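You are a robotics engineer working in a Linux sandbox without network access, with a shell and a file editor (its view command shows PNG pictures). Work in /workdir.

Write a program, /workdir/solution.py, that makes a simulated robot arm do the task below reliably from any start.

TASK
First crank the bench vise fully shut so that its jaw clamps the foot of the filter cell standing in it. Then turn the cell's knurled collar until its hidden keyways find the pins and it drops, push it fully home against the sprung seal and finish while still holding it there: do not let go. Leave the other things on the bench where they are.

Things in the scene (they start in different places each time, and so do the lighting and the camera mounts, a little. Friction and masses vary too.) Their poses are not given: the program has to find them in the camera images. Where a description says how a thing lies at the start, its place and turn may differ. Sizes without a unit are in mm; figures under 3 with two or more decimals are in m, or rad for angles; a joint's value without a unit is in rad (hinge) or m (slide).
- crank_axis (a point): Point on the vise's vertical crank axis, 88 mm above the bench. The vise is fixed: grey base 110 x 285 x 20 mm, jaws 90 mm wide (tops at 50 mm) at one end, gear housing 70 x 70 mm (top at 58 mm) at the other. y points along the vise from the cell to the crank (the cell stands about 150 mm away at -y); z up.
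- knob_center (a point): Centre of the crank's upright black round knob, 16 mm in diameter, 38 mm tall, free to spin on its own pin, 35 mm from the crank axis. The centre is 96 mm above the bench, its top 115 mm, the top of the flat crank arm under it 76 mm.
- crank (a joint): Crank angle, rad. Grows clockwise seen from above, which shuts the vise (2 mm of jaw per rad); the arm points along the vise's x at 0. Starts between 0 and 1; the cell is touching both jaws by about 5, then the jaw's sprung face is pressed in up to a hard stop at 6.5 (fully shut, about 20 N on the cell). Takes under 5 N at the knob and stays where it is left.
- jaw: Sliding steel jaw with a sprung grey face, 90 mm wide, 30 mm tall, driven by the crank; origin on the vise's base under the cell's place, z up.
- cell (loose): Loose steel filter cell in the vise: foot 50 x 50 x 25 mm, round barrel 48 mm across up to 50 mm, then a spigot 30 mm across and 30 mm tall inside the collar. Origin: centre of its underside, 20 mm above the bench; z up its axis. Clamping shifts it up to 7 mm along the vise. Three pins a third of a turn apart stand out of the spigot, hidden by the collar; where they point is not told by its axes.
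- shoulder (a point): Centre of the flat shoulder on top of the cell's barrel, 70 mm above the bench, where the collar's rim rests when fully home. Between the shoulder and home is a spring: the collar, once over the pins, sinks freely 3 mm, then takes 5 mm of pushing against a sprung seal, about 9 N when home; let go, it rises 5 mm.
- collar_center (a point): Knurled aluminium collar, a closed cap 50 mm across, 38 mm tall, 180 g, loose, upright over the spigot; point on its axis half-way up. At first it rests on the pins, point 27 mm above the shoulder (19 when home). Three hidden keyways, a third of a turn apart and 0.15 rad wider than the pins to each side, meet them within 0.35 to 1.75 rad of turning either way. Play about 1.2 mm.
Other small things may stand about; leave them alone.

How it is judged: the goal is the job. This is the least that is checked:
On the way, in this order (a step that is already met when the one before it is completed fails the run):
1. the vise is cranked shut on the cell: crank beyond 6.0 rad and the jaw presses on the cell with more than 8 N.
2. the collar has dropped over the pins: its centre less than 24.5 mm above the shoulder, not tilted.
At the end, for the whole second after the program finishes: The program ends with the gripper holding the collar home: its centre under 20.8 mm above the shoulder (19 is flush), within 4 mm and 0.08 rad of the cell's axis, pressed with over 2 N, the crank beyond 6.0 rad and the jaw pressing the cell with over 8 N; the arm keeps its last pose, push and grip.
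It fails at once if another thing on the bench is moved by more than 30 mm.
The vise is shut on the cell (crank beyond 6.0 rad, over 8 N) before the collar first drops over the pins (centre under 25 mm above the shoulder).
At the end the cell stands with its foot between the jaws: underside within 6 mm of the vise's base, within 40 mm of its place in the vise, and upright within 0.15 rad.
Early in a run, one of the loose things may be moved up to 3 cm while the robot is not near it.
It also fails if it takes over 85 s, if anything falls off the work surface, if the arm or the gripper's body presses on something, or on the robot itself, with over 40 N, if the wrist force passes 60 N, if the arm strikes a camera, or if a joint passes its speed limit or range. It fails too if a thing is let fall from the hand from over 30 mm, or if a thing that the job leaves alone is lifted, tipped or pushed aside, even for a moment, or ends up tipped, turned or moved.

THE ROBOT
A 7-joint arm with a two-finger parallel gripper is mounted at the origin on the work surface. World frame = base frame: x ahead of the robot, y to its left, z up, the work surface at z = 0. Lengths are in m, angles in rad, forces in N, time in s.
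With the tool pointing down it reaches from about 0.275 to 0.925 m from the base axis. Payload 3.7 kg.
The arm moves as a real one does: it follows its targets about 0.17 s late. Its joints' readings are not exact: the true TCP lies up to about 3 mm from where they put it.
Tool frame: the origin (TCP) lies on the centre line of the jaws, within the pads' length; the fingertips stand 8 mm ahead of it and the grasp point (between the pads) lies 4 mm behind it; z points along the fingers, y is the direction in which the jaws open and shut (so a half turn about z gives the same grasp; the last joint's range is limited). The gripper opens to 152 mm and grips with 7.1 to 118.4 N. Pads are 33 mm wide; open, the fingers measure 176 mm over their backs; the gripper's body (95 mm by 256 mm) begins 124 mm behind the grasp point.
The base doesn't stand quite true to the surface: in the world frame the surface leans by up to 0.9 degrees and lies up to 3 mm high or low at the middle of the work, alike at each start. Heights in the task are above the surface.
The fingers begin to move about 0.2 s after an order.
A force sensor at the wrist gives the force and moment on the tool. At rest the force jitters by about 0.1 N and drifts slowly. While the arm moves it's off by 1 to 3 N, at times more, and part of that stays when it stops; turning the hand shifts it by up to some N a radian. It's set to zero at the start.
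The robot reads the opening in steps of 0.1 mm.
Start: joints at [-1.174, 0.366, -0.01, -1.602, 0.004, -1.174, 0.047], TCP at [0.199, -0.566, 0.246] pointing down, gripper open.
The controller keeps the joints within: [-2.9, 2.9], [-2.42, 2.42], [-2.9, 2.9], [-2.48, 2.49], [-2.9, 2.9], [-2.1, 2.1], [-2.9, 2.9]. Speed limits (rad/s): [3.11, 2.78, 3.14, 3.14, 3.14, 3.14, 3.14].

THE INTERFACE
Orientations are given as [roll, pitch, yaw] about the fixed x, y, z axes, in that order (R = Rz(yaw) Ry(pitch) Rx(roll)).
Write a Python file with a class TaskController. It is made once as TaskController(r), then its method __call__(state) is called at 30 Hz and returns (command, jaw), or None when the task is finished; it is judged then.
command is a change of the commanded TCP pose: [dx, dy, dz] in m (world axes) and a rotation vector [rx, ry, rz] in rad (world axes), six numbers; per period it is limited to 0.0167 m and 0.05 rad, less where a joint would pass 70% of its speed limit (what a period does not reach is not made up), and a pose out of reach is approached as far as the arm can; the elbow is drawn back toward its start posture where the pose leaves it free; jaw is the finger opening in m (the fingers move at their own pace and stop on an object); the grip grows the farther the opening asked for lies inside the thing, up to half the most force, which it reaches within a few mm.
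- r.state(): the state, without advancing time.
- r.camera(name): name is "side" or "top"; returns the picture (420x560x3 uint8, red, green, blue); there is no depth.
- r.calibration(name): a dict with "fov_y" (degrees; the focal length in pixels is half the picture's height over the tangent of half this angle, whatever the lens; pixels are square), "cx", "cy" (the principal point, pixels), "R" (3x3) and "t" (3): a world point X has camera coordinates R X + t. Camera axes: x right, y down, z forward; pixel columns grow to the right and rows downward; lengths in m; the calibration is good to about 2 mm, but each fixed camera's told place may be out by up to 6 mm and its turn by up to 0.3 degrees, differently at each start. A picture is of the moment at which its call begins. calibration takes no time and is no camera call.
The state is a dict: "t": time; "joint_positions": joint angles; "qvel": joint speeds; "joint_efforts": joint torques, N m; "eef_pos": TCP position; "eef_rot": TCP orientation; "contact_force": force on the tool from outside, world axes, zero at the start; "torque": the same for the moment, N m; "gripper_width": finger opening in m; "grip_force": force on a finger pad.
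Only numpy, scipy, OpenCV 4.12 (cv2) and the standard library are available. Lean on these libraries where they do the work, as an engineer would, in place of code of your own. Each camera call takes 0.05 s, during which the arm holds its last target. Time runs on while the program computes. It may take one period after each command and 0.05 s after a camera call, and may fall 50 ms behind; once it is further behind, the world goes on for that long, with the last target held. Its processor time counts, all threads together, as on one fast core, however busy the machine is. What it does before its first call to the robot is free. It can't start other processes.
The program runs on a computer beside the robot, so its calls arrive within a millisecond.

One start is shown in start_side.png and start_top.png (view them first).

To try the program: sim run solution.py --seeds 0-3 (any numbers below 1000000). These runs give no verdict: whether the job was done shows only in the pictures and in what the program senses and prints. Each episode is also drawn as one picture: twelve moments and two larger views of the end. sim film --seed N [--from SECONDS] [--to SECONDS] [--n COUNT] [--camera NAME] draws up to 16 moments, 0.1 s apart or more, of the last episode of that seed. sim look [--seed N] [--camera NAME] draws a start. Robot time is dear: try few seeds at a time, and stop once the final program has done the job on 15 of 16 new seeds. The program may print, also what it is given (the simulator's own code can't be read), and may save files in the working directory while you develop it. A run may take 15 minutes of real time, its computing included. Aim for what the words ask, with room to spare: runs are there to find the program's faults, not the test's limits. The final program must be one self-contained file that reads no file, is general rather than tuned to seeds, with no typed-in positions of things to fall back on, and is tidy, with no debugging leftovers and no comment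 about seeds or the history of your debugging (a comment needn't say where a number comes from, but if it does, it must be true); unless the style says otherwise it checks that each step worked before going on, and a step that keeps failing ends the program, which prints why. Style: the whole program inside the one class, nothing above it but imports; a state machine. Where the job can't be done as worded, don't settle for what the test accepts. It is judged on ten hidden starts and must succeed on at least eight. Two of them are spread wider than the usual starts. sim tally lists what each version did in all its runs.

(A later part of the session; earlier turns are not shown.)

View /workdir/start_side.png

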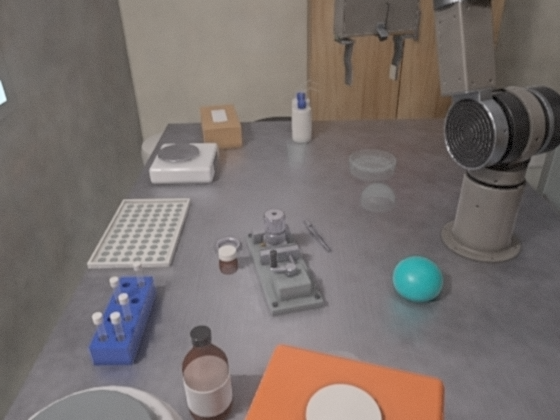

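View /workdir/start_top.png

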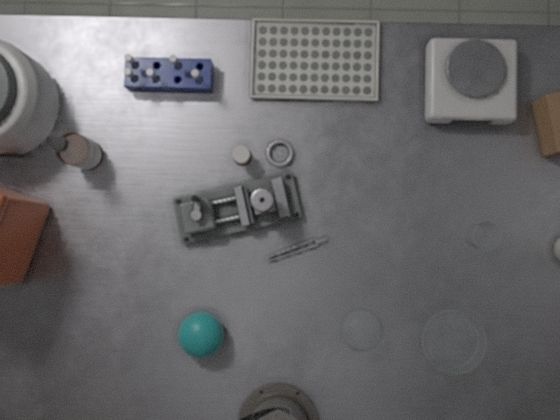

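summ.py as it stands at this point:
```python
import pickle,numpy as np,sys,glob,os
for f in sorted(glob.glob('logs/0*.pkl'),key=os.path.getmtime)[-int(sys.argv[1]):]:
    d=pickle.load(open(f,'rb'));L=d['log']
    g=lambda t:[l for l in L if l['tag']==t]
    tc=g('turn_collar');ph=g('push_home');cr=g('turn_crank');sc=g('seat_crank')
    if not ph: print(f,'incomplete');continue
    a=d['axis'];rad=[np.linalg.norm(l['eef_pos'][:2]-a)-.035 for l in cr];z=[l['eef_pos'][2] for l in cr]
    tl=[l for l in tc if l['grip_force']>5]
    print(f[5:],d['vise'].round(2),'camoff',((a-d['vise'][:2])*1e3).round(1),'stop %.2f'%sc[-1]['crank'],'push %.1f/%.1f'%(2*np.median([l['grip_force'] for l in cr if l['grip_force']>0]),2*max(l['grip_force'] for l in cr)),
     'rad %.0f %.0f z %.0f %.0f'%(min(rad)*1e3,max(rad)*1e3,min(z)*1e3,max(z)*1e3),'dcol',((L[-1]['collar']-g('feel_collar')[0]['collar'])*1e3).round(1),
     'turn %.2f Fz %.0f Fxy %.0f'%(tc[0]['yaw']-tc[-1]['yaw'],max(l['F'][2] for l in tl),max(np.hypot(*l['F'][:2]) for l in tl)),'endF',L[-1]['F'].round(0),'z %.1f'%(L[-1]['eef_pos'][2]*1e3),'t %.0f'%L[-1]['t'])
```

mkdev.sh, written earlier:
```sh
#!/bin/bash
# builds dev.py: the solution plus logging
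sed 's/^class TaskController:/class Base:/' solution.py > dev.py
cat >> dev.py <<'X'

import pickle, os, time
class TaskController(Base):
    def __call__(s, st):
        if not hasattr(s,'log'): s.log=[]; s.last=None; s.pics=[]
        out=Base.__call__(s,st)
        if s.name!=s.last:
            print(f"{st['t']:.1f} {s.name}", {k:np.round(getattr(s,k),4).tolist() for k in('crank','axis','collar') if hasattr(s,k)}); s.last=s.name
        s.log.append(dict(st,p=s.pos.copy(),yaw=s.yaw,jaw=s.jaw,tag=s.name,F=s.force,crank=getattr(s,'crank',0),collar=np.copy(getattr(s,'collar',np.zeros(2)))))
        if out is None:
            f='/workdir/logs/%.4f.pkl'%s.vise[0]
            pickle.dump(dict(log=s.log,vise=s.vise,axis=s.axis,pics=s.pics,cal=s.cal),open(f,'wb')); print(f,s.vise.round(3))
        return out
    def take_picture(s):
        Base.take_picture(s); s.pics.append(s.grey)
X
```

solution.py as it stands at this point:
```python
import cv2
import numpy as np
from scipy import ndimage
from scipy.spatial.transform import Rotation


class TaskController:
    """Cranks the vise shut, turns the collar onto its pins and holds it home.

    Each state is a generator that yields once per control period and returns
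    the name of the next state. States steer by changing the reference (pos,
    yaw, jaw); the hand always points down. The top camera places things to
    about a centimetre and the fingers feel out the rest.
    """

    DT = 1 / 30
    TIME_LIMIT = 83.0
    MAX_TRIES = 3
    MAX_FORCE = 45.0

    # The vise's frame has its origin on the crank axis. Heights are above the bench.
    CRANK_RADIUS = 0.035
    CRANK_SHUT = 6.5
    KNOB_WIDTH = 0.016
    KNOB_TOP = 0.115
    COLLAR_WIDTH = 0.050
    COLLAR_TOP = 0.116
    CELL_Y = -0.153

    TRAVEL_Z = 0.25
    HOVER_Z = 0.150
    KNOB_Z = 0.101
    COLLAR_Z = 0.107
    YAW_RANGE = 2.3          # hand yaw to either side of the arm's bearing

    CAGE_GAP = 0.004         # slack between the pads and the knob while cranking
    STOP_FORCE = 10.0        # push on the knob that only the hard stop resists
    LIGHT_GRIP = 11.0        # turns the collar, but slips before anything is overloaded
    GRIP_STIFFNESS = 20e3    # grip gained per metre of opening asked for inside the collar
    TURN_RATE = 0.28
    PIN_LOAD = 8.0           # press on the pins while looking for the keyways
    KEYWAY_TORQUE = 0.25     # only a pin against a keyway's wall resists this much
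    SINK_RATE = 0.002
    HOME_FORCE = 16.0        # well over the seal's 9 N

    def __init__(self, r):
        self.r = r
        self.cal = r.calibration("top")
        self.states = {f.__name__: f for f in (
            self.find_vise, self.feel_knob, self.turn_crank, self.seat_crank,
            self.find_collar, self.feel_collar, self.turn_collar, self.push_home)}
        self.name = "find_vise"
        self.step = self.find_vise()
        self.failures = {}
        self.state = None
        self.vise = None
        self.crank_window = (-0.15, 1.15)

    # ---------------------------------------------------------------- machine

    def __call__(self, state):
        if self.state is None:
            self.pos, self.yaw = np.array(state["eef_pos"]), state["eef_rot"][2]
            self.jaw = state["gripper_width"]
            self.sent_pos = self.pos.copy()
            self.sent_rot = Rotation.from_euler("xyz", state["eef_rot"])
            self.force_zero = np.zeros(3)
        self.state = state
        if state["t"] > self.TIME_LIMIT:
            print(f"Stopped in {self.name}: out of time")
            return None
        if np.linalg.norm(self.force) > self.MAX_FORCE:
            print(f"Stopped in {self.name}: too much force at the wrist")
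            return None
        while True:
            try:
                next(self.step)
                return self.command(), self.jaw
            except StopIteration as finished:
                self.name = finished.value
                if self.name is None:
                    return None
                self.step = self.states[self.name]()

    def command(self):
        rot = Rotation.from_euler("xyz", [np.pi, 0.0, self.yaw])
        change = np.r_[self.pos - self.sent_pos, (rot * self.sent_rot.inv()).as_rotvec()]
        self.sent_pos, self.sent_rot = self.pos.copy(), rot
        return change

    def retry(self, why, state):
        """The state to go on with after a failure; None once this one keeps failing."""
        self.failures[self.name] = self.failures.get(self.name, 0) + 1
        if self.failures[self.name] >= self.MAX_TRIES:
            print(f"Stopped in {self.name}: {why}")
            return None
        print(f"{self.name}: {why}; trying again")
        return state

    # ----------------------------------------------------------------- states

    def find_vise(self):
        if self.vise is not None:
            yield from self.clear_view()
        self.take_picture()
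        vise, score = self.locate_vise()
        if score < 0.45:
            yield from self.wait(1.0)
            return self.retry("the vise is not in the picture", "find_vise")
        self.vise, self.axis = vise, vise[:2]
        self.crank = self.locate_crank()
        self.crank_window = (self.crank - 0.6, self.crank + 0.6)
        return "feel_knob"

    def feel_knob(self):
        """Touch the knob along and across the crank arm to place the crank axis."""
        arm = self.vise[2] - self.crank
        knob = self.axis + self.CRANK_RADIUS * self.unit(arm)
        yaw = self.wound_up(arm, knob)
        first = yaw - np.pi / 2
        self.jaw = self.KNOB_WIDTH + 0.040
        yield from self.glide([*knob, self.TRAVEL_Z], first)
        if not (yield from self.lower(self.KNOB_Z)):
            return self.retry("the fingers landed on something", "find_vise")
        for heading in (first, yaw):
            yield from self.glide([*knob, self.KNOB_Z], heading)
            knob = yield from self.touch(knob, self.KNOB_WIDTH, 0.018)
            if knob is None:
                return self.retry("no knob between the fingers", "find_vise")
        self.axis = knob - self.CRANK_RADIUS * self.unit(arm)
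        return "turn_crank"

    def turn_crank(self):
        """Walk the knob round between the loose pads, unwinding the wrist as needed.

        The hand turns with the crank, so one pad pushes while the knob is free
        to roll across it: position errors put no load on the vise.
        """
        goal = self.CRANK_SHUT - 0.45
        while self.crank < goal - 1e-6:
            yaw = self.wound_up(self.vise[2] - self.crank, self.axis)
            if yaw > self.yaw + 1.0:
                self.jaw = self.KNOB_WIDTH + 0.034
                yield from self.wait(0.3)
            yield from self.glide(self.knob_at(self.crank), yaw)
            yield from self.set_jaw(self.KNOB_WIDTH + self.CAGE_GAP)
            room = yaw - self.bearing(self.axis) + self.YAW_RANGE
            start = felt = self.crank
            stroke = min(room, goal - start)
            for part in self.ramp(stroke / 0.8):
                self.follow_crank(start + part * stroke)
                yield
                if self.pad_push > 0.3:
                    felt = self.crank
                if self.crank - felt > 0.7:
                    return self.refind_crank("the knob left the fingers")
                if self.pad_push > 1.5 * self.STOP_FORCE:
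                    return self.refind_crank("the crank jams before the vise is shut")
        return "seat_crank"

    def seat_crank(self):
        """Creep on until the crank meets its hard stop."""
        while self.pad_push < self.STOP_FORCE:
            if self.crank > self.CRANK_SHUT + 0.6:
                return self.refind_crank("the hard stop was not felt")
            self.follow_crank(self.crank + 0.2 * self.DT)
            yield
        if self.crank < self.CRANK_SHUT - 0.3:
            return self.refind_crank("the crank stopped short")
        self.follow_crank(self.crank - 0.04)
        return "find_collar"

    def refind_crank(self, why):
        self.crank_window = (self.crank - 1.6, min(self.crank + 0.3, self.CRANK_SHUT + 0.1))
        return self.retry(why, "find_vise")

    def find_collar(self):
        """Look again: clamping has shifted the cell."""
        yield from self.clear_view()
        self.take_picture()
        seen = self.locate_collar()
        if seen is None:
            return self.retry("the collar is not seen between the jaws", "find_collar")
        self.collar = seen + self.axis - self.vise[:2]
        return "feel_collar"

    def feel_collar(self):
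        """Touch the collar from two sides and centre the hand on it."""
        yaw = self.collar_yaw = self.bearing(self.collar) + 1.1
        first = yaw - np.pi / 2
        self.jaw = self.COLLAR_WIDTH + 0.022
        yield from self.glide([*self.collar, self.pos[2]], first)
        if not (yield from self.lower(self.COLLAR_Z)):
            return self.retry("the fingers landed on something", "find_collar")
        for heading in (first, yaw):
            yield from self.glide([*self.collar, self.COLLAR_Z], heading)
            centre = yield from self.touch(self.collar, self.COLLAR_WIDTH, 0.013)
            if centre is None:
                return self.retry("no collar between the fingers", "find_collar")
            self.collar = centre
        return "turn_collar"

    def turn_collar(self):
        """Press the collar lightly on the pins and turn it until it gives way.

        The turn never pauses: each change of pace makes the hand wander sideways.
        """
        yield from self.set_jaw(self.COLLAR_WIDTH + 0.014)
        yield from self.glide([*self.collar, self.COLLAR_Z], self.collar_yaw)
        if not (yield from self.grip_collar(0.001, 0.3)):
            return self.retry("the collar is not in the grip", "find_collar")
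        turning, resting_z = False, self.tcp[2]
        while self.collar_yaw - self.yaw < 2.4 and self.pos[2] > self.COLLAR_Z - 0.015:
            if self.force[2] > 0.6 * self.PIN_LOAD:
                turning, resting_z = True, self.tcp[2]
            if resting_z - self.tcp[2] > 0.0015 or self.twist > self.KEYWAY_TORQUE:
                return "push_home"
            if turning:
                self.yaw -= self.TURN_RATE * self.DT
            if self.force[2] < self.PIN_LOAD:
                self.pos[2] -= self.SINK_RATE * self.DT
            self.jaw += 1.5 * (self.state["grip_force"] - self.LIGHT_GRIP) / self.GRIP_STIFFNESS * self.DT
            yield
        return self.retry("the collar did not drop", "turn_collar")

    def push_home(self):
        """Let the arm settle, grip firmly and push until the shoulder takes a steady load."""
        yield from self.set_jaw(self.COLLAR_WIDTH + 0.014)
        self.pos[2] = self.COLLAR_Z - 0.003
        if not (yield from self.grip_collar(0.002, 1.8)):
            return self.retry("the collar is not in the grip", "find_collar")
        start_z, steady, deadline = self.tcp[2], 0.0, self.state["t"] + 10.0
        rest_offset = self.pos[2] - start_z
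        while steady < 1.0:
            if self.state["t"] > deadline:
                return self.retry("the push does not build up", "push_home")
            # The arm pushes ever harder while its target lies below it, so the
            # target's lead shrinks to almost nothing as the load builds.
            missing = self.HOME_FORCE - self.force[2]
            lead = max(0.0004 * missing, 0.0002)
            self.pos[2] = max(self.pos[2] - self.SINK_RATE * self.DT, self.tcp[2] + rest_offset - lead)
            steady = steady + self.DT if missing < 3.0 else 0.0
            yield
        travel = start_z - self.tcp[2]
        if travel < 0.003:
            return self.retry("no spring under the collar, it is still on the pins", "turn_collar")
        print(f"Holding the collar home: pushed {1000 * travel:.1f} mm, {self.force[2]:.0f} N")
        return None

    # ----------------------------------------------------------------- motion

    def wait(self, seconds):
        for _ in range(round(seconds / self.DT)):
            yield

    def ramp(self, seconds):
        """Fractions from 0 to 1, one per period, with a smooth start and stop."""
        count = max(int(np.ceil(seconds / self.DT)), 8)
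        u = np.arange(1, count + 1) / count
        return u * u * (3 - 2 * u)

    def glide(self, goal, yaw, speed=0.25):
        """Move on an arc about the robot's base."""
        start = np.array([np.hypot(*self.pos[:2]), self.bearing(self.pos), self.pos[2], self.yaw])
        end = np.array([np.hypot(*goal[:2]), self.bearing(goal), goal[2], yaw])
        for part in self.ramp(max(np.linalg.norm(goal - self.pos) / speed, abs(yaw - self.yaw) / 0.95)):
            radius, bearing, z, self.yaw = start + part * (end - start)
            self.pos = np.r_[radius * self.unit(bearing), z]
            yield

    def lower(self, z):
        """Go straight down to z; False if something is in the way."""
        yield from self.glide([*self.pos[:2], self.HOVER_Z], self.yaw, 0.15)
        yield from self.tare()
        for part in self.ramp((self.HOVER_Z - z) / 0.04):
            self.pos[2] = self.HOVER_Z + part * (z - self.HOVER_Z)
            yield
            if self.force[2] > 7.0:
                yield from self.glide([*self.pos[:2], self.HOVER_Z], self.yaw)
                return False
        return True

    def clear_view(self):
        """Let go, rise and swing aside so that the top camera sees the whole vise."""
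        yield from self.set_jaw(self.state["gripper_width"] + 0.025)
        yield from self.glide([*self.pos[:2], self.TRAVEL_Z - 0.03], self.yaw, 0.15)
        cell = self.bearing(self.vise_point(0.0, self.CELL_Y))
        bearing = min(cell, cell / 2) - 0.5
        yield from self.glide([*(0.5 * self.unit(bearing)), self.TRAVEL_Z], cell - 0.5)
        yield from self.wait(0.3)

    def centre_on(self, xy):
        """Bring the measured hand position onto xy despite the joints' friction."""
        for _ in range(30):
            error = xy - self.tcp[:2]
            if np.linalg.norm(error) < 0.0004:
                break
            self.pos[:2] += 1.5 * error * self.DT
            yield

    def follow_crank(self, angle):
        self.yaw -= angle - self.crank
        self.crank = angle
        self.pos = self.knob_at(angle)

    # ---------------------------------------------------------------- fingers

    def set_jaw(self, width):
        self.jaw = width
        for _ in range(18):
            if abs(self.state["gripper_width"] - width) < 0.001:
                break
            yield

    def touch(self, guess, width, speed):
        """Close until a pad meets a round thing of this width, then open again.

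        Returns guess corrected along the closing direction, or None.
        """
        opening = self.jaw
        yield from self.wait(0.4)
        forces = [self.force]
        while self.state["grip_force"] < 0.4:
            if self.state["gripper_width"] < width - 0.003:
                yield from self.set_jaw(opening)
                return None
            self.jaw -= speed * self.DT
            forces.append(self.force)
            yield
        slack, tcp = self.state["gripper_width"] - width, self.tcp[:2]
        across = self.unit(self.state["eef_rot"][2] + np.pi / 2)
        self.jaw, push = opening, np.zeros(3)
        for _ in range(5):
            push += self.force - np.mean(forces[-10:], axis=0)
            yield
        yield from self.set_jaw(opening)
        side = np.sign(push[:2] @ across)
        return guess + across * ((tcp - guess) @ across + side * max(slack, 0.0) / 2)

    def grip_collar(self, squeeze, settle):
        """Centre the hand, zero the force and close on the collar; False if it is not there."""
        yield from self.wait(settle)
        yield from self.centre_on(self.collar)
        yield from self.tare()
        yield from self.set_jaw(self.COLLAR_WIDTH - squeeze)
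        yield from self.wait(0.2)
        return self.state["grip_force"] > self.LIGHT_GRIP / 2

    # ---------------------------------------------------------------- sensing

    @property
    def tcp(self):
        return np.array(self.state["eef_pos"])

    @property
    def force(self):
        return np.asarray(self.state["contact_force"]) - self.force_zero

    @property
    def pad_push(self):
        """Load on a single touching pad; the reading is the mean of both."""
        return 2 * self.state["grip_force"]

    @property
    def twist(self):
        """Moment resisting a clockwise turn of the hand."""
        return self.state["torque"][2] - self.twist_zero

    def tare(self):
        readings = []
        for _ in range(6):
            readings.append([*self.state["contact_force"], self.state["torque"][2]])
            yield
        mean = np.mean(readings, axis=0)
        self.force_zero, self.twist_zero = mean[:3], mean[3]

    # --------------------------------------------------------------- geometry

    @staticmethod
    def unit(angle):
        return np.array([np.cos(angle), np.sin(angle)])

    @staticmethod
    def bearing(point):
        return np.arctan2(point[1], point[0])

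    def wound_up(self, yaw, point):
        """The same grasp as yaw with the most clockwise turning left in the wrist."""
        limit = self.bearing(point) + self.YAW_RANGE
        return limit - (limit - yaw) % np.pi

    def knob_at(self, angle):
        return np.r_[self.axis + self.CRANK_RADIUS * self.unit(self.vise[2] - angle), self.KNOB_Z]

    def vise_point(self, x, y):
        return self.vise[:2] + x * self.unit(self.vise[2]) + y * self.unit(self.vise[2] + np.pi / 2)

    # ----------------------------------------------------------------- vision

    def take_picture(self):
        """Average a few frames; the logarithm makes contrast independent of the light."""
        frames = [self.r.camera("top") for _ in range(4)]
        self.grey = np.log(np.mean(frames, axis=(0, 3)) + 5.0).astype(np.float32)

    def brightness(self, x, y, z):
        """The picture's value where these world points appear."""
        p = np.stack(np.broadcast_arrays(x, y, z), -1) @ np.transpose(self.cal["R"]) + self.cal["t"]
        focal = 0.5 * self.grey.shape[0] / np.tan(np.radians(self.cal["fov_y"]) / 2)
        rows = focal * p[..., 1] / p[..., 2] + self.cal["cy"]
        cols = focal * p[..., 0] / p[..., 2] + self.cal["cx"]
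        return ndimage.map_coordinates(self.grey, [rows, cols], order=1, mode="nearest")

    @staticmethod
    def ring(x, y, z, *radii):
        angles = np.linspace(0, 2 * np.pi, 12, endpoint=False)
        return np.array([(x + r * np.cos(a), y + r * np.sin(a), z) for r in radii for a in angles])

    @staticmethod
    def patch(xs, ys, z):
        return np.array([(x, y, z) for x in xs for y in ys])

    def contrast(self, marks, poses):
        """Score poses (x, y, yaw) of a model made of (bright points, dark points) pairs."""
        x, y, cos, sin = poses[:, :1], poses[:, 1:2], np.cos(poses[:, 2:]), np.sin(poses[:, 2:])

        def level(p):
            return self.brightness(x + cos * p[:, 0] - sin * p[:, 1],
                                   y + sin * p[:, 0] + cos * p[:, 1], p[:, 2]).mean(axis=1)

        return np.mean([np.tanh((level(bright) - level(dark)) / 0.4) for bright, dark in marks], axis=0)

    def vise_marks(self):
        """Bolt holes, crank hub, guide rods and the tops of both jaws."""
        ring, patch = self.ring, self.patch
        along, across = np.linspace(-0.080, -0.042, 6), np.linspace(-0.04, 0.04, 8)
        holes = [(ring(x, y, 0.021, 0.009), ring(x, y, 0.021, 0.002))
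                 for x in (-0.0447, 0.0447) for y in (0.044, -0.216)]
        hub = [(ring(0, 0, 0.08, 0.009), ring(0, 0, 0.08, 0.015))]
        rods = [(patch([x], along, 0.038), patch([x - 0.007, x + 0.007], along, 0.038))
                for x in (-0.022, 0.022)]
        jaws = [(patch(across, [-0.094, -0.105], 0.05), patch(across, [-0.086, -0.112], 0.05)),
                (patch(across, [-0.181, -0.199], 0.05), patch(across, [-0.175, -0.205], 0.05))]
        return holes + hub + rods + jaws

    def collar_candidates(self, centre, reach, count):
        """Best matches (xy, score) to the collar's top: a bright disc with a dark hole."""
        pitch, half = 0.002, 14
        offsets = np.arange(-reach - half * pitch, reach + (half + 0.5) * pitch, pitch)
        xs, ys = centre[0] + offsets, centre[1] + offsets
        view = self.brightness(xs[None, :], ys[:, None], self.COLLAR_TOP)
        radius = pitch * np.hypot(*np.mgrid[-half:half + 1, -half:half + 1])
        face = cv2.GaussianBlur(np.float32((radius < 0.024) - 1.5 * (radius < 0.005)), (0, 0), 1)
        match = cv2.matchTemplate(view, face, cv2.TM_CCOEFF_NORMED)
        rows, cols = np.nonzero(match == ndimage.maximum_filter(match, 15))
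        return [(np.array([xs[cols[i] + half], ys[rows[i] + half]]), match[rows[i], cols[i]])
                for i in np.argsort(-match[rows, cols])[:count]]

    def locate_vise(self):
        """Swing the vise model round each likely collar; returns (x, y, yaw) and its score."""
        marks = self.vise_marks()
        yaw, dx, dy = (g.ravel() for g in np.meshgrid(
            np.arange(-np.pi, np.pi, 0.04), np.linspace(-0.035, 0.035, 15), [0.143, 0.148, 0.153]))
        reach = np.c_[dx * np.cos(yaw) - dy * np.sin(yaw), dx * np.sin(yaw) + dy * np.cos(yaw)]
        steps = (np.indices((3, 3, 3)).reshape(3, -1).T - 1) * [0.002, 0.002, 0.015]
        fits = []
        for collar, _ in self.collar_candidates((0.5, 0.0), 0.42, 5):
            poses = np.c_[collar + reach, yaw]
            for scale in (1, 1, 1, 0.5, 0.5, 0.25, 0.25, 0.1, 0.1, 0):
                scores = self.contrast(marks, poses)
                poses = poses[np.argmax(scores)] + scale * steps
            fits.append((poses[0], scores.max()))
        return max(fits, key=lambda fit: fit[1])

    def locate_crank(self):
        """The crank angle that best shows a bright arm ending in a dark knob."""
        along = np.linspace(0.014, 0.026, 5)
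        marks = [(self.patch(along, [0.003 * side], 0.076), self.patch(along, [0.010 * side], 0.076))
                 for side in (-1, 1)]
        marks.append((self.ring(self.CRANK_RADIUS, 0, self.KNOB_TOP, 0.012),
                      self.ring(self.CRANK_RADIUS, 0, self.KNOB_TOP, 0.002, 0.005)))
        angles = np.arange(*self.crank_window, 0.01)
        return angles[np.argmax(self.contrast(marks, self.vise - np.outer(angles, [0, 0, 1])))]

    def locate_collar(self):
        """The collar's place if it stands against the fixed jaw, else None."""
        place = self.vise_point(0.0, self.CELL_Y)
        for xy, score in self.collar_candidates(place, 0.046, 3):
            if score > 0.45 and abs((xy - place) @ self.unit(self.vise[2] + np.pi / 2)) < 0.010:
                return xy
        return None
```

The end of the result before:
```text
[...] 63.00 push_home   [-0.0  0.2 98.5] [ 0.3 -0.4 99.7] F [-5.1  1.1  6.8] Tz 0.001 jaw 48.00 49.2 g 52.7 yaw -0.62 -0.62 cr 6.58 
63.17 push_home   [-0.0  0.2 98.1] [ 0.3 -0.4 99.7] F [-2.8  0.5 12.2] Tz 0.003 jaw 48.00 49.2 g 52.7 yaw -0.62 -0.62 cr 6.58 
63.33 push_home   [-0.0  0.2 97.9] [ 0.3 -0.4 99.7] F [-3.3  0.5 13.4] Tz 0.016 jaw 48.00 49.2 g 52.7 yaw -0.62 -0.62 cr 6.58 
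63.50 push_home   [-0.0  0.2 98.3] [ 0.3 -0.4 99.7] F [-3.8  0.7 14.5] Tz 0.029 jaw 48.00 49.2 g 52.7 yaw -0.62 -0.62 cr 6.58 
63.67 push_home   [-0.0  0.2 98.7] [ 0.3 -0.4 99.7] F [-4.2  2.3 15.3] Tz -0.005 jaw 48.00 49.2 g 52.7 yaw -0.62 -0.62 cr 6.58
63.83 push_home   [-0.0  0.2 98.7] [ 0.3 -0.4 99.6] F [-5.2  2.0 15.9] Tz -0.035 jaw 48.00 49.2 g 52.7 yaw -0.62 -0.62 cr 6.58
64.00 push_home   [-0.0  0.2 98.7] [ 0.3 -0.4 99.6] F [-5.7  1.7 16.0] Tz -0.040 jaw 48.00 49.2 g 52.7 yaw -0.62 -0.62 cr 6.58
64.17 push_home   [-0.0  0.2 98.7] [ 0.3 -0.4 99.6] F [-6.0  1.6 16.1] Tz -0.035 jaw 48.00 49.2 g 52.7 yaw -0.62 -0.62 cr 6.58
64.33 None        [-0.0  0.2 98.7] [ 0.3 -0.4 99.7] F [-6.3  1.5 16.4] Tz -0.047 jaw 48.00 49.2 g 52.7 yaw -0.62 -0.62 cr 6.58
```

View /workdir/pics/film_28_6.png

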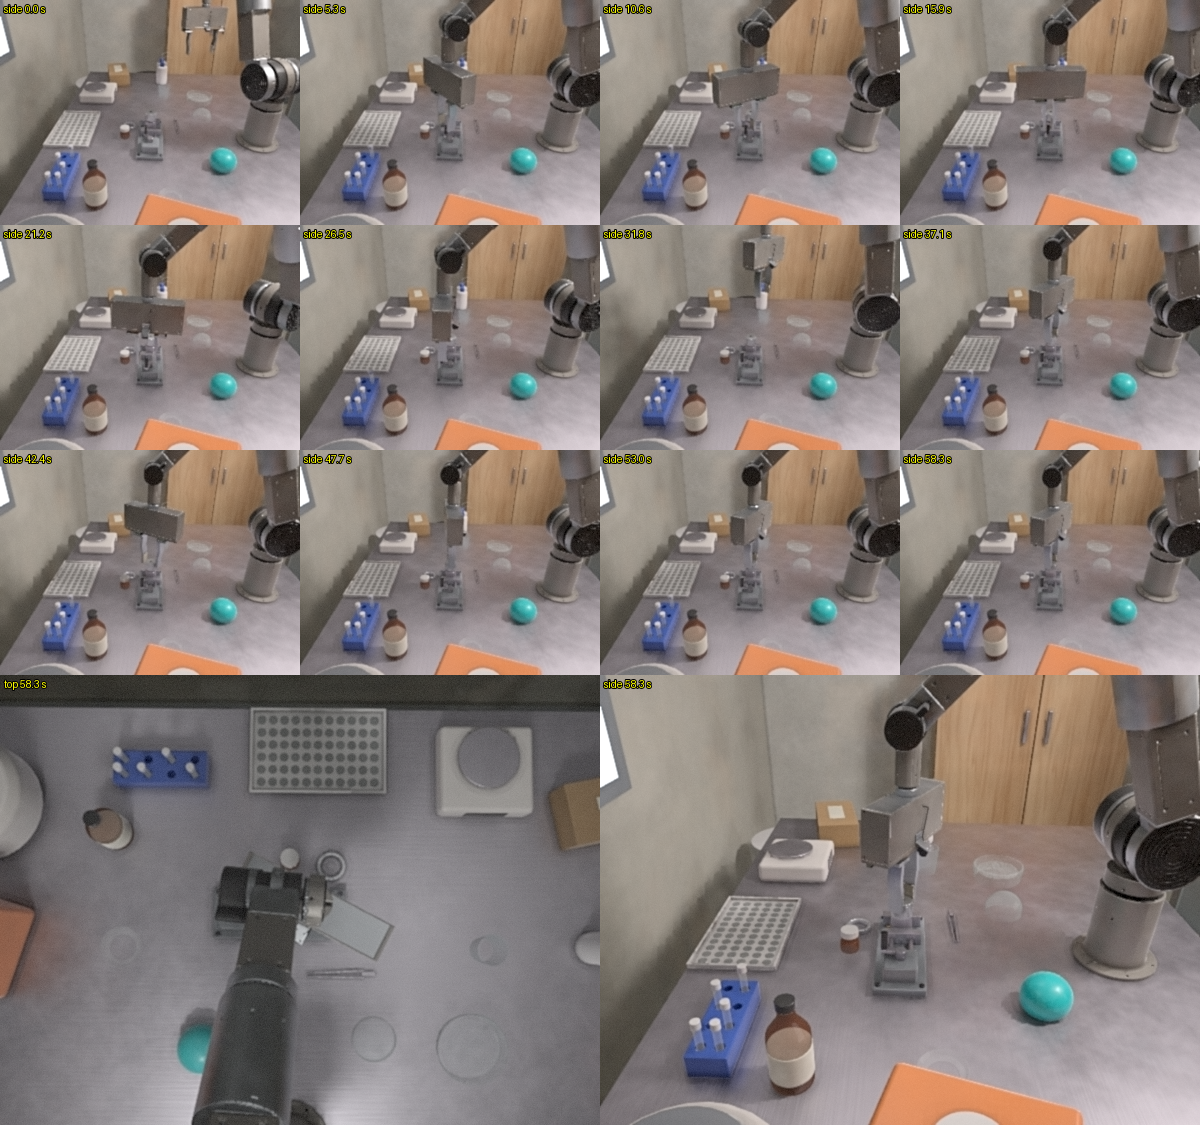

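```bash
cd /workdir; python3 - <<'E'
import pickle,numpy as np
np.set_printoptions(precision=1,suppress=True,linewidth=220,floatmode='fixed')
for f,t0 in(('0.4864',54.5),('0.5429',59.5)):
  L=pickle.load(open(f'logs/{f}.pkl','rb'))['log'];q0=L[-1]['joint_positions'];print(q0.round(3).tolist())
  for l in [l for l in L if l['t']>t0][::4]:print(f"{l['t']:.2f} {l['p'][2]*1e3:.2f} {l['eef_pos'][2]*1e3:.2f}",l['F'],(l['joint_positions']-q0)*1e3,l['joint_efforts'])
E
```

```text
[0.057, 0.371, -0.111, -2.016, 0.057, -0.756, 0.387]
54.52 100.20 101.50 [-1.9 -1.6  4.9] [ 12.2   0.1 -15.5   4.6   8.1  -5.4  -7.8] [-16.5 -73.0   8.0   3.2  -4.3   3.1   0.8]
54.65 99.93 101.27 [-2.1 -1.8  5.1] [ 11.1   0.1 -14.2   4.0   7.6  -4.7  -7.3] [-16.4 -70.8   8.1   3.2  -4.3   3.2   0.8]
54.78 99.67 101.05 [-2.2 -2.1  5.5] [ 10.1   0.1 -12.9   3.5   6.9  -4.0  -6.6] [-16.4 -68.1   8.1   3.3  -4.2   3.3   0.8]
54.92 99.40 100.87 [-2.5 -2.2  5.6] [  9.2   0.1 -11.7   3.0   6.4  -3.4  -6.2] [-16.4 -67.1   8.2   3.3  -4.2   3.3   0.8]
55.05 99.13 100.67 [-2.5 -2.2  5.8] [  8.3   0.1 -10.6   2.5   5.9  -2.8  -5.6] [-16.4 -66.1   8.2   3.3  -4.2   3.3   0.8]
55.18 98.87 100.46 [-2.6 -2.3  6.0] [ 7.5  0.1 -9.6  2.0  5.4 -2.1 -5.1] [-16.4 -65.0   8.2   3.2  -4.2   3.4   0.8]
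55.32 98.60 100.30 [-2.6 -2.2  6.2] [ 6.6  0.1 -8.6  1.6  4.9 -1.5 -4.7] [-16.4 -63.8   8.2   3.3  -4.2   3.4   0.8]
55.45 98.33 100.10 [-2.7 -2.2  6.3] [ 5.8  0.2 -7.6  1.1  4.5 -0.9 -4.3] [-16.3 -62.6   8.2   3.3  -4.2   3.5   0.8]
55.58 98.07 99.94 [-2.8 -2.4  6.5] [ 5.1  0.1 -6.7  0.6  4.0 -0.4 -3.8] [-16.3 -61.3   8.3   3.3  -4.2   3.5   0.8]
55.72 97.80 99.77 [-3.0 -2.2  6.7] [ 4.4  0.1 -5.8  0.2  3.6  0.3 -3.5] [-16.3 -60.0   8.3   3.3  -4.2   3.6   0.8]
55.85 97.53 99.69 [-3.6 -1.9 11.4] [ 3.8  0.1 -5.0  0.0  3.2  0.4 -3.1] [-16.5 -58.6   8.4   2.5  -4.1   3.9   0.8]
55.98 98.73 99.65 [-4.5 -1.3 15.5] [ 3.2  0.1 -4.2 -0.0  2.8  0.4 -2.7] [-16.6 -59.5   8.5   2.0  -4.1   4.1   0.8]
56.12 98.72 99.64 [-5.8 -0.7 17.7] [ 2.7  0.0 -3.6 -0.1  2.3  0.3 -2.2] [-16.9 -68.2   8.5   3.2  -4.2   3.3   0.8]
56.25 98.70 99.62 [-7.0 -0.4 20.2] [ 2.3  0.0 -3.0 -0.1  1.9  0.3 -1.7] [-17.0 -70.3   8.6   3.3  -4.2   2.9   0.8]
56.38 98.69 99.62 [-8.1  0.1 23.1] [ 1.8  0.0 -2.4 -0.0  1.5  0.2 -1.3] [-17.1 -71.3   8.7   3.0  -4.2   2.9   0.8]
56.52 98.67 99.59 [-8.8  0.4 25.3] [ 1.4  0.0 -1.8 -0.1  1.1  0.1 -1.0] [-17.2 -72.0   8.8   2.6  -4.2   2.9   0.8]
56.65 98.65 99.58 [-10.0   0.8  28.0] [ 1.0 -0.0 -1.2 -0.1  0.8  0.0 -0.7] [-17.3 -72.7   8.9   2.3  -4.2   2.9   0.8]
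56.78 98.63 99.56 [-8.4  0.6 28.2] [ 0.5  0.0 -0.6 -0.0  0.4  0.1 -0.4] [-17.4 -73.4   9.0   2.0  -4.2   3.0   0.8]
56.92 98.62 99.54 [-10.1   0.8  31.2] [ 0.1 -0.0 -0.1 -0.1  0.1  0.1 -0.1] [-17.4 -74.0   9.0   1.6  -4.2   3.0   0.8]
[-0.275, 0.524, -0.026, -1.74, 0.016, -0.876, 0.314]
59.53 98.67 100.24 [-3.3  0.2  6.1] [ 10.4   1.8 -15.2   3.2  10.7  -1.6  -9.1] [-16.7 -85.5   7.4   5.3  -4.7   3.9   0.8]
59.67 98.40 100.04 [-3.3  0.5  6.5] [  9.7   1.8 -14.4   2.7  10.1  -1.1  -8.6] [-16.7 -84.6   7.4   5.3  -4.7   3.9   0.8]
59.80 98.13 99.90 [-3.4  0.6  6.6] [  9.1   1.8 -13.5   2.3   9.5  -0.6  -8.1] [-16.8 -83.7   7.4   5.3  -4.6   4.0   0.8]
59.93 97.87 99.72 [-3.6  0.6  7.3] [  8.5   1.8 -12.7   1.9   9.0  -0.1  -7.7] [-16.8 -82.7   7.4   5.3  -4.7   4.0   0.8]
60.07 97.60 99.68 [-4.4  1.3 12.3] [  8.0   1.7 -11.9   1.8   8.5  -0.1  -7.2] [-17.0 -81.6   7.6   4.3  -4.6   4.4   0.8]
60.20 98.75 99.67 [-5.5  2.0 16.1] [  7.6   1.7 -11.2   1.8   8.0  -0.2  -6.8] [-17.2 -83.5   7.7   4.0  -4.6   4.5   0.8]
60.33 98.70 99.62 [-6.8  2.8 18.6] [  7.2   1.7 -10.6   1.8   7.5  -0.3  -6.4] [-17.3 -89.4   7.8   4.8  -4.7   3.8   0.8]
60.47 98.71 99.63 [-8.1  3.4 21.2] [  6.7   1.7 -10.0   1.8   7.1  -0.4  -6.0] [-17.5 -90.9   8.0   4.8  -4.7   3.6   0.8]
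60.60 98.57 99.70 [-5.8  1.6  7.6] [ 6.3  1.4 -9.3  1.6  6.7 -0.2 -5.6] [-16.9 -88.0   7.7   4.4  -4.7   3.6   0.8]
60.73 98.31 99.69 [-5.7  1.7  9.1] [ 5.7  1.4 -8.6  1.7  6.3 -0.2 -5.2] [-16.8 -88.7   7.6   3.8  -4.7   3.8   0.8]
60.87 98.04 99.71 [-5.5  1.8 10.7] [ 5.3  1.4 -8.1  1.7  6.0 -0.2 -4.9] [-16.9 -87.5   7.6   3.0  -4.7   4.0   0.8]
61.00 98.75 99.66 [-4.6  2.2 16.2] [ 4.9  1.3 -7.5  1.5  5.6 -0.1 -4.6] [-17.1 -86.1   7.7   4.0  -4.6   4.3   0.8]
61.13 98.69 99.60 [-5.1  2.4 19.7] [ 4.7  1.4 -6.9  1.5  5.0 -0.2 -4.2] [-17.4 -90.9   7.8   3.5  -4.6   4.0   0.8]
61.27 98.61 99.74 [-5.0  1.0  7.1] [ 4.2  1.0 -6.4  1.3  4.9 -0.1 -4.0] [-16.7 -89.3   7.6   3.7  -4.7   3.8   0.8]
61.40 98.34 99.72 [-5.6  1.5  8.1] [ 3.8  1.0 -5.9  1.3  4.6 -0.2 -3.7] [-16.8 -89.5   7.6   3.5  -4.7   3.8   0.8]
61.53 98.35 99.66 [-4.0  1.5 14.5] [ 3.5  0.9 -5.5  1.1  4.1 -0.1 -3.4] [-17.1 -88.2   7.6   3.4  -4.6   4.1   0.8]
61.67 98.74 99.65 [-4.7  2.1 16.3] [ 3.3  0.9 -5.1  1.1  3.9 -0.2 -3.1] [-17.2 -90.2   7.7   3.4  -4.6   4.0   0.8]
61.80 98.71 99.63 [-5.6  2.5 17.8] [ 3.0  0.9 -4.7  1.1  3.6 -0.2 -2.9] [-17.3 -92.2   7.8   3.5  -4.6   3.8   0.8]
61.93 98.74 99.65 [-6.2  2.7 18.6] [ 2.8  0.9 -4.4  1.1  3.4 -0.3 -2.6] [-17.3 -90.6   7.8   3.4  -4.6   3.7   0.8]
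62.07 98.47 99.70 [-2.2  0.3  7.7] [ 2.4  0.5 -3.8  0.6  3.1  0.1 -2.4] [-16.8 -89.2   7.4   4.3  -4.6   3.8   0.8]
62.20 98.20 99.68 [-2.5  0.6 10.0] [ 2.1  0.5 -3.4  0.6  2.8 -0.0 -2.3] [-16.9 -88.2   7.5   3.8  -4.6   4.0   0.8]
62.33 97.94 99.68 [-2.7  0.9 12.1] [ 1.9  0.4 -3.1  0.5  2.6 -0.0 -2.1] [-17.0 -86.7   7.5   3.3  -4.6   4.3   0.8]
62.47 98.74 99.66 [-4.2  1.7 16.1] [ 1.7  0.4 -2.8  0.4  2.4  0.1 -1.9] [-17.1 -85.3   7.6   3.2  -4.6   4.5   0.8]
62.60 98.72 99.63 [-4.4  2.0 17.7] [ 1.6  0.4 -2.6  0.4  2.2  0.1 -1.7] [-17.3 -90.5   7.7   3.7  -4.6   4.0   0.8]
62.73 98.74 99.65 [-5.0  2.3 18.8] [ 1.4  0.4 -2.3  0.4  2.0  0.1 -1.5] [-17.3 -91.9   7.8   3.9  -4.6   3.8   0.8]
62.87 98.72 99.63 [-5.6  2.5 19.4] [ 1.2  0.4 -2.1  0.4  1.8  0.0 -1.4] [-17.3 -90.2   7.8   3.9  -4.6   3.7   0.8]
63.00 98.45 99.74 [-5.1  1.1  6.8] [ 0.9  0.1 -1.7  0.2  1.8  0.1 -1.2] [-16.6 -89.5   7.6   3.6  -4.7   3.7   0.8]
63.13 98.19 99.71 [-4.0  1.0 10.3] [ 0.6  0.0 -1.5  0.1  1.8  0.2 -1.1] [-16.6 -88.1   7.7   4.9  -4.9   3.9   0.8]
63.27 97.92 99.66 [-3.0  0.4 12.9] [ 0.5  0.0 -1.3  0.0  1.8  0.2 -1.0] [-16.7 -86.3   7.9   3.3  -5.0   4.3   0.8]
63.40 98.08 99.65 [-3.4  0.6 13.9] [ 0.3  0.1 -1.2  0.1  1.8  0.2 -0.9] [-16.7 -84.9   8.0   2.7  -5.1   4.5   0.8]
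63.53 98.43 99.65 [-3.9  0.6 14.7] [ 0.1  0.0 -1.0  0.1  1.7  0.2 -0.8] [-16.6 -86.9   8.1   2.8  -5.2   4.4   0.8]
63.67 98.66 99.66 [-4.2  2.3 15.3] [ 0.0  0.0 -0.6  0.0  1.2  0.1 -0.6] [-17.1 -89.5   7.3   3.3  -4.7   4.1   0.8]
63.80 98.73 99.65 [-5.1  2.0 15.8] [ 0.0  0.0 -0.4  0.0  0.8  0.1 -0.4] [-17.5 -91.4   7.8   3.6  -4.6   3.9   0.7]
63.93 98.71 99.63 [-5.5  1.8 16.0] [ 0.0  0.1 -0.3  0.0  0.6  0.0 -0.3] [-17.9 -92.0   8.0   3.7  -4.5   3.8   0.7]
64.07 98.74 99.66 [-5.8  1.6 15.9] [-0.0  0.0 -0.2 -0.0  0.4  0.0 -0.1] [-18.3 -92.2   8.1   3.6  -4.5   3.7   0.7]
64.20 98.75 99.66 [-6.1  1.6 16.2] [-0.0 -0.0 -0.1  0.0  0.2 -0.0 -0.0] [-18.7 -92.5   8.3   3.5  -4.4   3.7   0.7]
64.33 98.74 99.66 [-6.3  1.5 16.4] [0.0 0.0 0.0 0.0 0.0 0.0 0.0] [-19.1 -92.7   8.4   3.5  -4.4   3.7   0.8]
```

```bash
cd /workdir; python3 - <<'E'
s=open('solution.py').read()
def rep(a,b):
    global s
    assert s.count(a)==1,a
    s=s.replace(a,b)
rep("self.grip_collar(0.001, 0.3)","self.grip_collar(settle=0.3)")
rep("self.grip_collar(0.002, 1.8)","self.grip_collar(settle=3.5)")
rep("def grip_collar(self, squeeze, settle)","def grip_collar(self, settle)")
rep("self.COLLAR_WIDTH - squeeze","self.COLLAR_WIDTH - self.SQUEEZE")
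rep("    LIGHT_GRIP =","    SQUEEZE = 0.0011         # opening asked for inside the collar: a grip of 20 to 30 N\n    LIGHT_GRIP =")
rep("while steady < 1.0:","while steady < 0.6:")
rep('''"""Let the arm settle, grip firmly and push until the shoulder takes a steady load."""''','''"""Grip afresh and push through the spring until the shoulder takes the load.

        The elbow drifts back for some seconds after the turn and shakes the hand
        by a few millimetres, so the fingers stay clear until it has calmed.
        """''')
rep('''        self.state = None
        self.vise = None
        self.crank_window = (-0.15, 1.15)
''','''        self.state = None

        self.pos = self.yaw = self.jaw = None        # the reference
        self.sent_pos = self.sent_rot = None         # the pose last commanded
        self.force_zero, self.twist_zero = np.zeros(3), 0.0
        self.grey = None                             # the latest picture
        self.vise = None                             # x, y, yaw as the camera sees it
        self.axis = self.collar = None               # x, y as the arm feels them
        self.crank = self.collar_yaw = None
        self.crank_window = (-0.15, 1.15)            # where to look for the crank angle
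''')
rep("            self.force_zero = np.zeros(3)\n","")
rep('''    def refind_crank(self, why):
''','''    def refind_crank(self, why):
        """Start over from a new picture, looking for the crank near where it was lost."""
''')
open('solution.py','w').write(s)
E
sed -i "s/if hasattr(s,k)}/if getattr(s,k) is not None}/; s/crank=getattr(s,'crank',0),collar=np.copy(getattr(s,'collar',np.zeros(2)))/crank=s.crank or 0,collar=np.zeros(2) if s.collar is None else s.collar.copy()/" mkdev.sh
sed -n 1,400p solution.py; ./mkdev.sh; sim run dev.py --seeds 6-9 | grep -v "{'crank\|^    /work\|printed"; python3 summ.py 4
```

```text
import cv2
import numpy as np
from scipy import ndimage
from scipy.spatial.transform import Rotation


class TaskController:
    """Cranks the vise shut, turns the collar onto its pins and holds it home.

    Each state is a generator that yields once per control period and returns
    the name of the next state. States steer by changing the reference (pos,
    yaw, jaw); the hand always points down. The top camera places things to
    about a centimetre and the fingers feel out the rest.
    """

    DT = 1 / 30
    TIME_LIMIT = 83.0
    MAX_TRIES = 3
    MAX_FORCE = 45.0

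    # The vise's frame has its origin on the crank axis. Heights are above the bench.
    CRANK_RADIUS = 0.035
    CRANK_SHUT = 6.5
    KNOB_WIDTH = 0.016
    KNOB_TOP = 0.115
    COLLAR_WIDTH = 0.050
    COLLAR_TOP = 0.116
    CELL_Y = -0.153

    TRAVEL_Z = 0.25
    HOVER_Z = 0.150
    KNOB_Z = 0.101
    COLLAR_Z = 0.107
    YAW_RANGE = 2.3          # hand yaw to either side of the arm's bearing

    CAGE_GAP = 0.004         # slack between the pads and the knob while cranking
    STOP_FORCE = 10.0        # push on the knob that only the hard stop resists
    SQUEEZE = 0.0011         # opening asked for inside the collar: a grip of 20 to 30 N
    LIGHT_GRIP = 11.0        # turns the collar, but slips before anything is overloaded
    GRIP_STIFFNESS = 20e3    # grip gained per metre of opening asked for inside the collar
    TURN_RATE = 0.28
    PIN_LOAD = 8.0           # press on the pins while looking for the keyways
    KEYWAY_TORQUE = 0.25     # only a pin against a keyway's wall resists this much
    SINK_RATE = 0.002
    HOME_FORCE = 16.0        # well over the seal's 9 N

    def __init__(self, r):
        self.r = r
        self.cal = r.calibration("top")
        self.states = {f.__name__: f for f in (
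            self.find_vise, self.feel_knob, self.turn_crank, self.seat_crank,
            self.find_collar, self.feel_collar, self.turn_collar, self.push_home)}
        self.name = "find_vise"
        self.step = self.find_vise()
        self.failures = {}
        self.state = None

        self.pos = self.yaw = self.jaw = None        # the reference
        self.sent_pos = self.sent_rot = None         # the pose last commanded
        self.force_zero, self.twist_zero = np.zeros(3), 0.0
        self.grey = None                             # the latest picture
        self.vise = None                             # x, y, yaw as the camera sees it
        self.axis = self.collar = None               # x, y as the arm feels them
        self.crank = self.collar_yaw = None
        self.crank_window = (-0.15, 1.15)            # where to look for the crank angle

    # ---------------------------------------------------------------- machine

    def __call__(self, state):
        if self.state is None:
            self.pos, self.yaw = np.array(state["eef_pos"]), state["eef_rot"][2]
            self.jaw = state["gripper_width"]
            self.sent_pos = self.pos.copy()
            self.sent_rot = Rotation.from_euler("xyz", state["eef_rot"])
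        self.state = state
        if state["t"] > self.TIME_LIMIT:
            print(f"Stopped in {self.name}: out of time")
            return None
        if np.linalg.norm(self.force) > self.MAX_FORCE:
            print(f"Stopped in {self.name}: too much force at the wrist")
            return None
        while True:
            try:
                next(self.step)
                return self.command(), self.jaw
            except StopIteration as finished:
                self.name = finished.value
                if self.name is None:
                    return None
                self.step = self.states[self.name]()

    def command(self):
        rot = Rotation.from_euler("xyz", [np.pi, 0.0, self.yaw])
        change = np.r_[self.pos - self.sent_pos, (rot * self.sent_rot.inv()).as_rotvec()]
        self.sent_pos, self.sent_rot = self.pos.copy(), rot
        return change

    def retry(self, why, state):
        """The state to go on with after a failure; None once this one keeps failing."""
        self.failures[self.name] = self.failures.get(self.name, 0) + 1
        if self.failures[self.name] >= self.MAX_TRIES:
            print(f"Stopped in {self.name}: {why}")
            return None
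        print(f"{self.name}: {why}; trying again")
        return state

    # ----------------------------------------------------------------- states

    def find_vise(self):
        if self.vise is not None:
            yield from self.clear_view()
        self.take_picture()
        vise, score = self.locate_vise()
        if score < 0.45:
            yield from self.wait(1.0)
            return self.retry("the vise is not in the picture", "find_vise")
        self.vise, self.axis = vise, vise[:2]
        self.crank = self.locate_crank()
        self.crank_window = (self.crank - 0.6, self.crank + 0.6)
        return "feel_knob"

    def feel_knob(self):
        """Touch the knob along and across the crank arm to place the crank axis."""
        arm = self.vise[2] - self.crank
        knob = self.axis + self.CRANK_RADIUS * self.unit(arm)
        yaw = self.wound_up(arm, knob)
        first = yaw - np.pi / 2
        self.jaw = self.KNOB_WIDTH + 0.040
        yield from self.glide([*knob, self.TRAVEL_Z], first)
        if not (yield from self.lower(self.KNOB_Z)):
            return self.retry("the fingers landed on something", "find_vise")
        for heading in (first, yaw):
            yield from self.glide([*knob, self.KNOB_Z], heading)
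            knob = yield from self.touch(knob, self.KNOB_WIDTH, 0.018)
            if knob is None:
                return self.retry("no knob between the fingers", "find_vise")
        self.axis = knob - self.CRANK_RADIUS * self.unit(arm)
        return "turn_crank"

    def turn_crank(self):
        """Walk the knob round between the loose pads, unwinding the wrist as needed.

        The hand turns with the crank, so one pad pushes while the knob is free
        to roll across it: position errors put no load on the vise.
        """
        goal = self.CRANK_SHUT - 0.45
        while self.crank < goal - 1e-6:
            yaw = self.wound_up(self.vise[2] - self.crank, self.axis)
            if yaw > self.yaw + 1.0:
                self.jaw = self.KNOB_WIDTH + 0.034
                yield from self.wait(0.3)
            yield from self.glide(self.knob_at(self.crank), yaw)
            yield from self.set_jaw(self.KNOB_WIDTH + self.CAGE_GAP)
            room = yaw - self.bearing(self.axis) + self.YAW_RANGE
            start = felt = self.crank
            stroke = min(room, goal - start)
            for part in self.ramp(stroke / 0.8):
                self.follow_crank(start + part * stroke)
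                yield
                if self.pad_push > 0.3:
                    felt = self.crank
                if self.crank - felt > 0.7:
                    return self.refind_crank("the knob left the fingers")
                if self.pad_push > 1.5 * self.STOP_FORCE:
                    return self.refind_crank("the crank jams before the vise is shut")
        return "seat_crank"

    def seat_crank(self):
        """Creep on until the crank meets its hard stop."""
        while self.pad_push < self.STOP_FORCE:
            if self.crank > self.CRANK_SHUT + 0.6:
                return self.refind_crank("the hard stop was not felt")
            self.follow_crank(self.crank + 0.2 * self.DT)
            yield
        if self.crank < self.CRANK_SHUT - 0.3:
            return self.refind_crank("the crank stopped short")
        self.follow_crank(self.crank - 0.04)
        return "find_collar"

    def refind_crank(self, why):
        """Start over from a new picture, looking for the crank near where it was lost."""
        self.crank_window = (self.crank - 1.6, min(self.crank + 0.3, self.CRANK_SHUT + 0.1))
        return self.retry(why, "find_vise")

    def find_collar(self):
        """Look again: clamping has shifted the cell."""
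        yield from self.clear_view()
        self.take_picture()
        seen = self.locate_collar()
        if seen is None:
            return self.retry("the collar is not seen between the jaws", "find_collar")
        self.collar = seen + self.axis - self.vise[:2]
        return "feel_collar"

    def feel_collar(self):
        """Touch the collar from two sides and centre the hand on it."""
        yaw = self.collar_yaw = self.bearing(self.collar) + 1.1
        first = yaw - np.pi / 2
        self.jaw = self.COLLAR_WIDTH + 0.022
        yield from self.glide([*self.collar, self.pos[2]], first)
        if not (yield from self.lower(self.COLLAR_Z)):
            return self.retry("the fingers landed on something", "find_collar")
        for heading in (first, yaw):
            yield from self.glide([*self.collar, self.COLLAR_Z], heading)
            centre = yield from self.touch(self.collar, self.COLLAR_WIDTH, 0.013)
            if centre is None:
                return self.retry("no collar between the fingers", "find_collar")
            self.collar = centre
        return "turn_collar"

    def turn_collar(self):
        """Press the collar lightly on the pins and turn it until it gives way.

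        The turn never pauses: each change of pace makes the hand wander sideways.
        """
        yield from self.set_jaw(self.COLLAR_WIDTH + 0.014)
        yield from self.glide([*self.collar, self.COLLAR_Z], self.collar_yaw)
        if not (yield from self.grip_collar(settle=0.3)):
            return self.retry("the collar is not in the grip", "find_collar")
        turning, resting_z = False, self.tcp[2]
        while self.collar_yaw - self.yaw < 2.4 and self.pos[2] > self.COLLAR_Z - 0.015:
            if self.force[2] > 0.6 * self.PIN_LOAD:
                turning, resting_z = True, self.tcp[2]
            if resting_z - self.tcp[2] > 0.0015 or self.twist > self.KEYWAY_TORQUE:
                return "push_home"
            if turning:
                self.yaw -= self.TURN_RATE * self.DT
            if self.force[2] < self.PIN_LOAD:
                self.pos[2] -= self.SINK_RATE * self.DT
            self.jaw += 1.5 * (self.state["grip_force"] - self.LIGHT_GRIP) / self.GRIP_STIFFNESS * self.DT
            yield
        return self.retry("the collar did not drop", "turn_collar")

    def push_home(self):
        """Grip afresh and push through the spring until the shoulder takes the load.

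        The elbow drifts back for some seconds after the turn and shakes the hand
        by a few millimetres, so the fingers stay clear until it has calmed.
        """
        yield from self.set_jaw(self.COLLAR_WIDTH + 0.014)
        self.pos[2] = self.COLLAR_Z - 0.003
        if not (yield from self.grip_collar(settle=3.5)):
            return self.retry("the collar is not in the grip", "find_collar")
        start_z, steady, deadline = self.tcp[2], 0.0, self.state["t"] + 10.0
        rest_offset = self.pos[2] - start_z
        while steady < 0.6:
            if self.state["t"] > deadline:
                return self.retry("the push does not build up", "push_home")
            # The arm pushes ever harder while its target lies below it, so the
            # target's lead shrinks to almost nothing as the load builds.
            missing = self.HOME_FORCE - self.force[2]
            lead = max(0.0004 * missing, 0.0002)
            self.pos[2] = max(self.pos[2] - self.SINK_RATE * self.DT, self.tcp[2] + rest_offset - lead)
            steady = steady + self.DT if missing < 3.0 else 0.0
            yield
        travel = start_z - self.tcp[2]
        if travel < 0.003:
            return self.retry("no spring under the collar, it is still on the pins", "turn_collar")
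        print(f"Holding the collar home: pushed {1000 * travel:.1f} mm, {self.force[2]:.0f} N")
        return None

    # ----------------------------------------------------------------- motion

    def wait(self, seconds):
        for _ in range(round(seconds / self.DT)):
            yield

    def ramp(self, seconds):
        """Fractions from 0 to 1, one per period, with a smooth start and stop."""
        count = max(int(np.ceil(seconds / self.DT)), 8)
        u = np.arange(1, count + 1) / count
        return u * u * (3 - 2 * u)

    def glide(self, goal, yaw, speed=0.25):
        """Move on an arc about the robot's base."""
        start = np.array([np.hypot(*self.pos[:2]), self.bearing(self.pos), self.pos[2], self.yaw])
        end = np.array([np.hypot(*goal[:2]), self.bearing(goal), goal[2], yaw])
        for part in self.ramp(max(np.linalg.norm(goal - self.pos) / speed, abs(yaw - self.yaw) / 0.95)):
            radius, bearing, z, self.yaw = start + part * (end - start)
            self.pos = np.r_[radius * self.unit(bearing), z]
            yield

    def lower(self, z):
        """Go straight down to z; False if something is in the way."""
        yield from self.glide([*self.pos[:2], self.HOVER_Z], self.yaw, 0.15)
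        yield from self.tare()
        for part in self.ramp((self.HOVER_Z - z) / 0.04):
            self.pos[2] = self.HOVER_Z + part * (z - self.HOVER_Z)
            yield
            if self.force[2] > 7.0:
                yield from self.glide([*self.pos[:2], self.HOVER_Z], self.yaw)
                return False
        return True

    def clear_view(self):
        """Let go, rise and swing aside so that the top camera sees the whole vise."""
        yield from self.set_jaw(self.state["gripper_width"] + 0.025)
        yield from self.glide([*self.pos[:2], self.TRAVEL_Z - 0.03], self.yaw, 0.15)
        cell = self.bearing(self.vise_point(0.0, self.CELL_Y))
        bearing = min(cell, cell / 2) - 0.5
        yield from self.glide([*(0.5 * self.unit(bearing)), self.TRAVEL_Z], cell - 0.5)
        yield from self.wait(0.3)

    def centre_on(self, xy):
        """Bring the measured hand position onto xy despite the joints' friction."""
        for _ in range(30):
            error = xy - self.tcp[:2]
            if np.linalg.norm(error) < 0.0004:
                break
            self.pos[:2] += 1.5 * error * self.DT
            yield

    def follow_crank(self, angle):
        self.yaw -= angle - self.crank
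        self.crank = angle
        self.pos = self.knob_at(angle)

    # ---------------------------------------------------------------- fingers

    def set_jaw(self, width):
        self.jaw = width
        for _ in range(18):
            if abs(self.state["gripper_width"] - width) < 0.001:
                break
            yield

    def touch(self, guess, width, speed):
        """Close until a pad meets a round thing of this width, then open again.

        Returns guess corrected along the closing direction, or None.
        """
        opening = self.jaw
        yield from self.wait(0.4)
        forces = [self.force]
        while self.state["grip_force"] < 0.4:
            if self.state["gripper_width"] < width - 0.003:
                yield from self.set_jaw(opening)
                return None
            self.jaw -= speed * self.DT
            forces.append(self.force)
            yield
        slack, tcp = self.state["gripper_width"] - width, self.tcp[:2]
        across = self.unit(self.state["eef_rot"][2] + np.pi / 2)
        self.jaw, push = opening, np.zeros(3)
        for _ in range(5):
            push += self.force - np.mean(forces[-10:], axis=0)
            yield
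        yield from self.set_jaw(opening)
        side = np.sign(push[:2] @ across)
        return guess + across * ((tcp - guess) @ across + side * max(slack, 0.0) / 2)

    def grip_collar(self, settle):
        """Centre the hand, zero the force and close on the collar; False if it is not there."""
        yield from self.wait(settle)
        yield from self.centre_on(self.collar)
        yield from self.tare()
        yield from self.set_jaw(self.COLLAR_WIDTH - self.SQUEEZE)
        yield from self.wait(0.2)
        return self.state["grip_force"] > self.LIGHT_GRIP / 2

    # ---------------------------------------------------------------- sensing

    @property
    def tcp(self):
        return np.array(self.state["eef_pos"])

    @property
    def force(self):
        return np.asarray(self.state["contact_force"]) - self.force_zero

    @property
    def pad_push(self):
        """Load on a single touching pad; the reading is the mean of both."""
        return 2 * self.state["grip_force"]

    @property
    def twist(self):
        """Moment resisting a clockwise turn of the hand."""
        return self.state["torque"][2] - self.twist_zero

    def tare(self):
        readings = []
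        for _ in range(6):
            readings.append([*self.state["contact_force"], self.state["torque"][2]])
            yield
        mean = np.mean(readings, axis=0)
        self.force_zero, self.twist_zero = mean[:3], mean[3]

    # --------------------------------------------------------------- geometry

    @staticmethod
    def unit(angle):
        return np.array([np.cos(angle), np.sin(angle)])

    @staticmethod
    def bearing(point):
        return np.arctan2(point[1], point[0])

    def wound_up(self, yaw, point):
        """The same grasp as yaw with the most clockwise turning left in the wrist."""
seed 6: ran (59.12 s, 0.38 s of it while the program computed)
  peaks (forces smoothed over 0.04 s; joint_speed as a share of its limit): {'wrist_N': 23.35, 'joint_speed': 0.41}
    Holding the collar home: pushed 5.1 mm, 21 N
seed 7: ran (59.74 s, 0.47 s of it while the program computed)
  peaks (forces smoothed over 0.04 s; joint_speed as a share of its limit): {'wrist_N': 22.39, 'joint_speed': 0.4}
    Holding the collar home: pushed 5.1 mm, 19 N
seed 8: ran (84.31 s, 0.28 s of it while the program computed)
  peaks (forces smoothed over 0.04 s; joint_speed as a share of its limit): {'wrist_N': 15.4, 'joint_speed': 0.41}
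    push_home: the push does not build up; trying again
    push_home: the push does not build up; trying again
    Stopped in push_home: out of time
seed 9: ran (60.5 s, 0.37 s of it while the program computed)
  peaks (forces smoothed over 0.04 s; joint_speed as a share of its limit): {'wrist_N': 20.69, 'joint_speed': 0.45}
    Holding the collar home: pushed 5.1 mm, 18 N
seed 6 drawn, picture: /workdir/pics/film_32_6.png
seed 7 drawn, picture: /workdir/pics/film_32_7.png
seed 8 drawn, picture: /workdir/pics/film_32_8.png
seed 9 drawn, picture: /workdir/pics/film_32_9.png
4 run
0.4864.pkl [ 0.49  0.1  -0.  ] camoff [-0.4  2.2] stop 6.62 push 3.0/3.6 rad -5 3 z 98 105 dcol [ 0.7 -1. ] turn 1.48 Fz 11 Fxy 5 endF [-8.  2. 21.] z 99.6 t 58
0.6305.pkl [ 0.63  0.22 -0.4 ] camoff [1.5 1.5] stop 6.66 push 2.9/3.5 rad -5 4 z 97 106 dcol [-2.   0.1] turn 1.03 Fz 13 Fxy 3 endF [-8. -0. 19.] z 99.6 t 58
0.4930.pkl [ 0.49 -0.03 -0.08] camoff [-8.6 -2.4] stop 6.65 push 2.9/3.6 rad -5 5 z 99 106 dcol [ 0.3 -0.3] turn 1.07 Fz 11 Fxy 3 endF [-5.  4. 18.] z 99.6 t 59
0.3533.pkl [0.35 0.27 0.61] camoff [-3.1  2.4] stop 6.66 push 3.0/3.6 rad -5 3 z 99 105 dcol [ 0.7 -0.7] turn 1.01 Fz 15 Fxy 5 endF [-1. -0. -0.] z 104.8 t 83
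```

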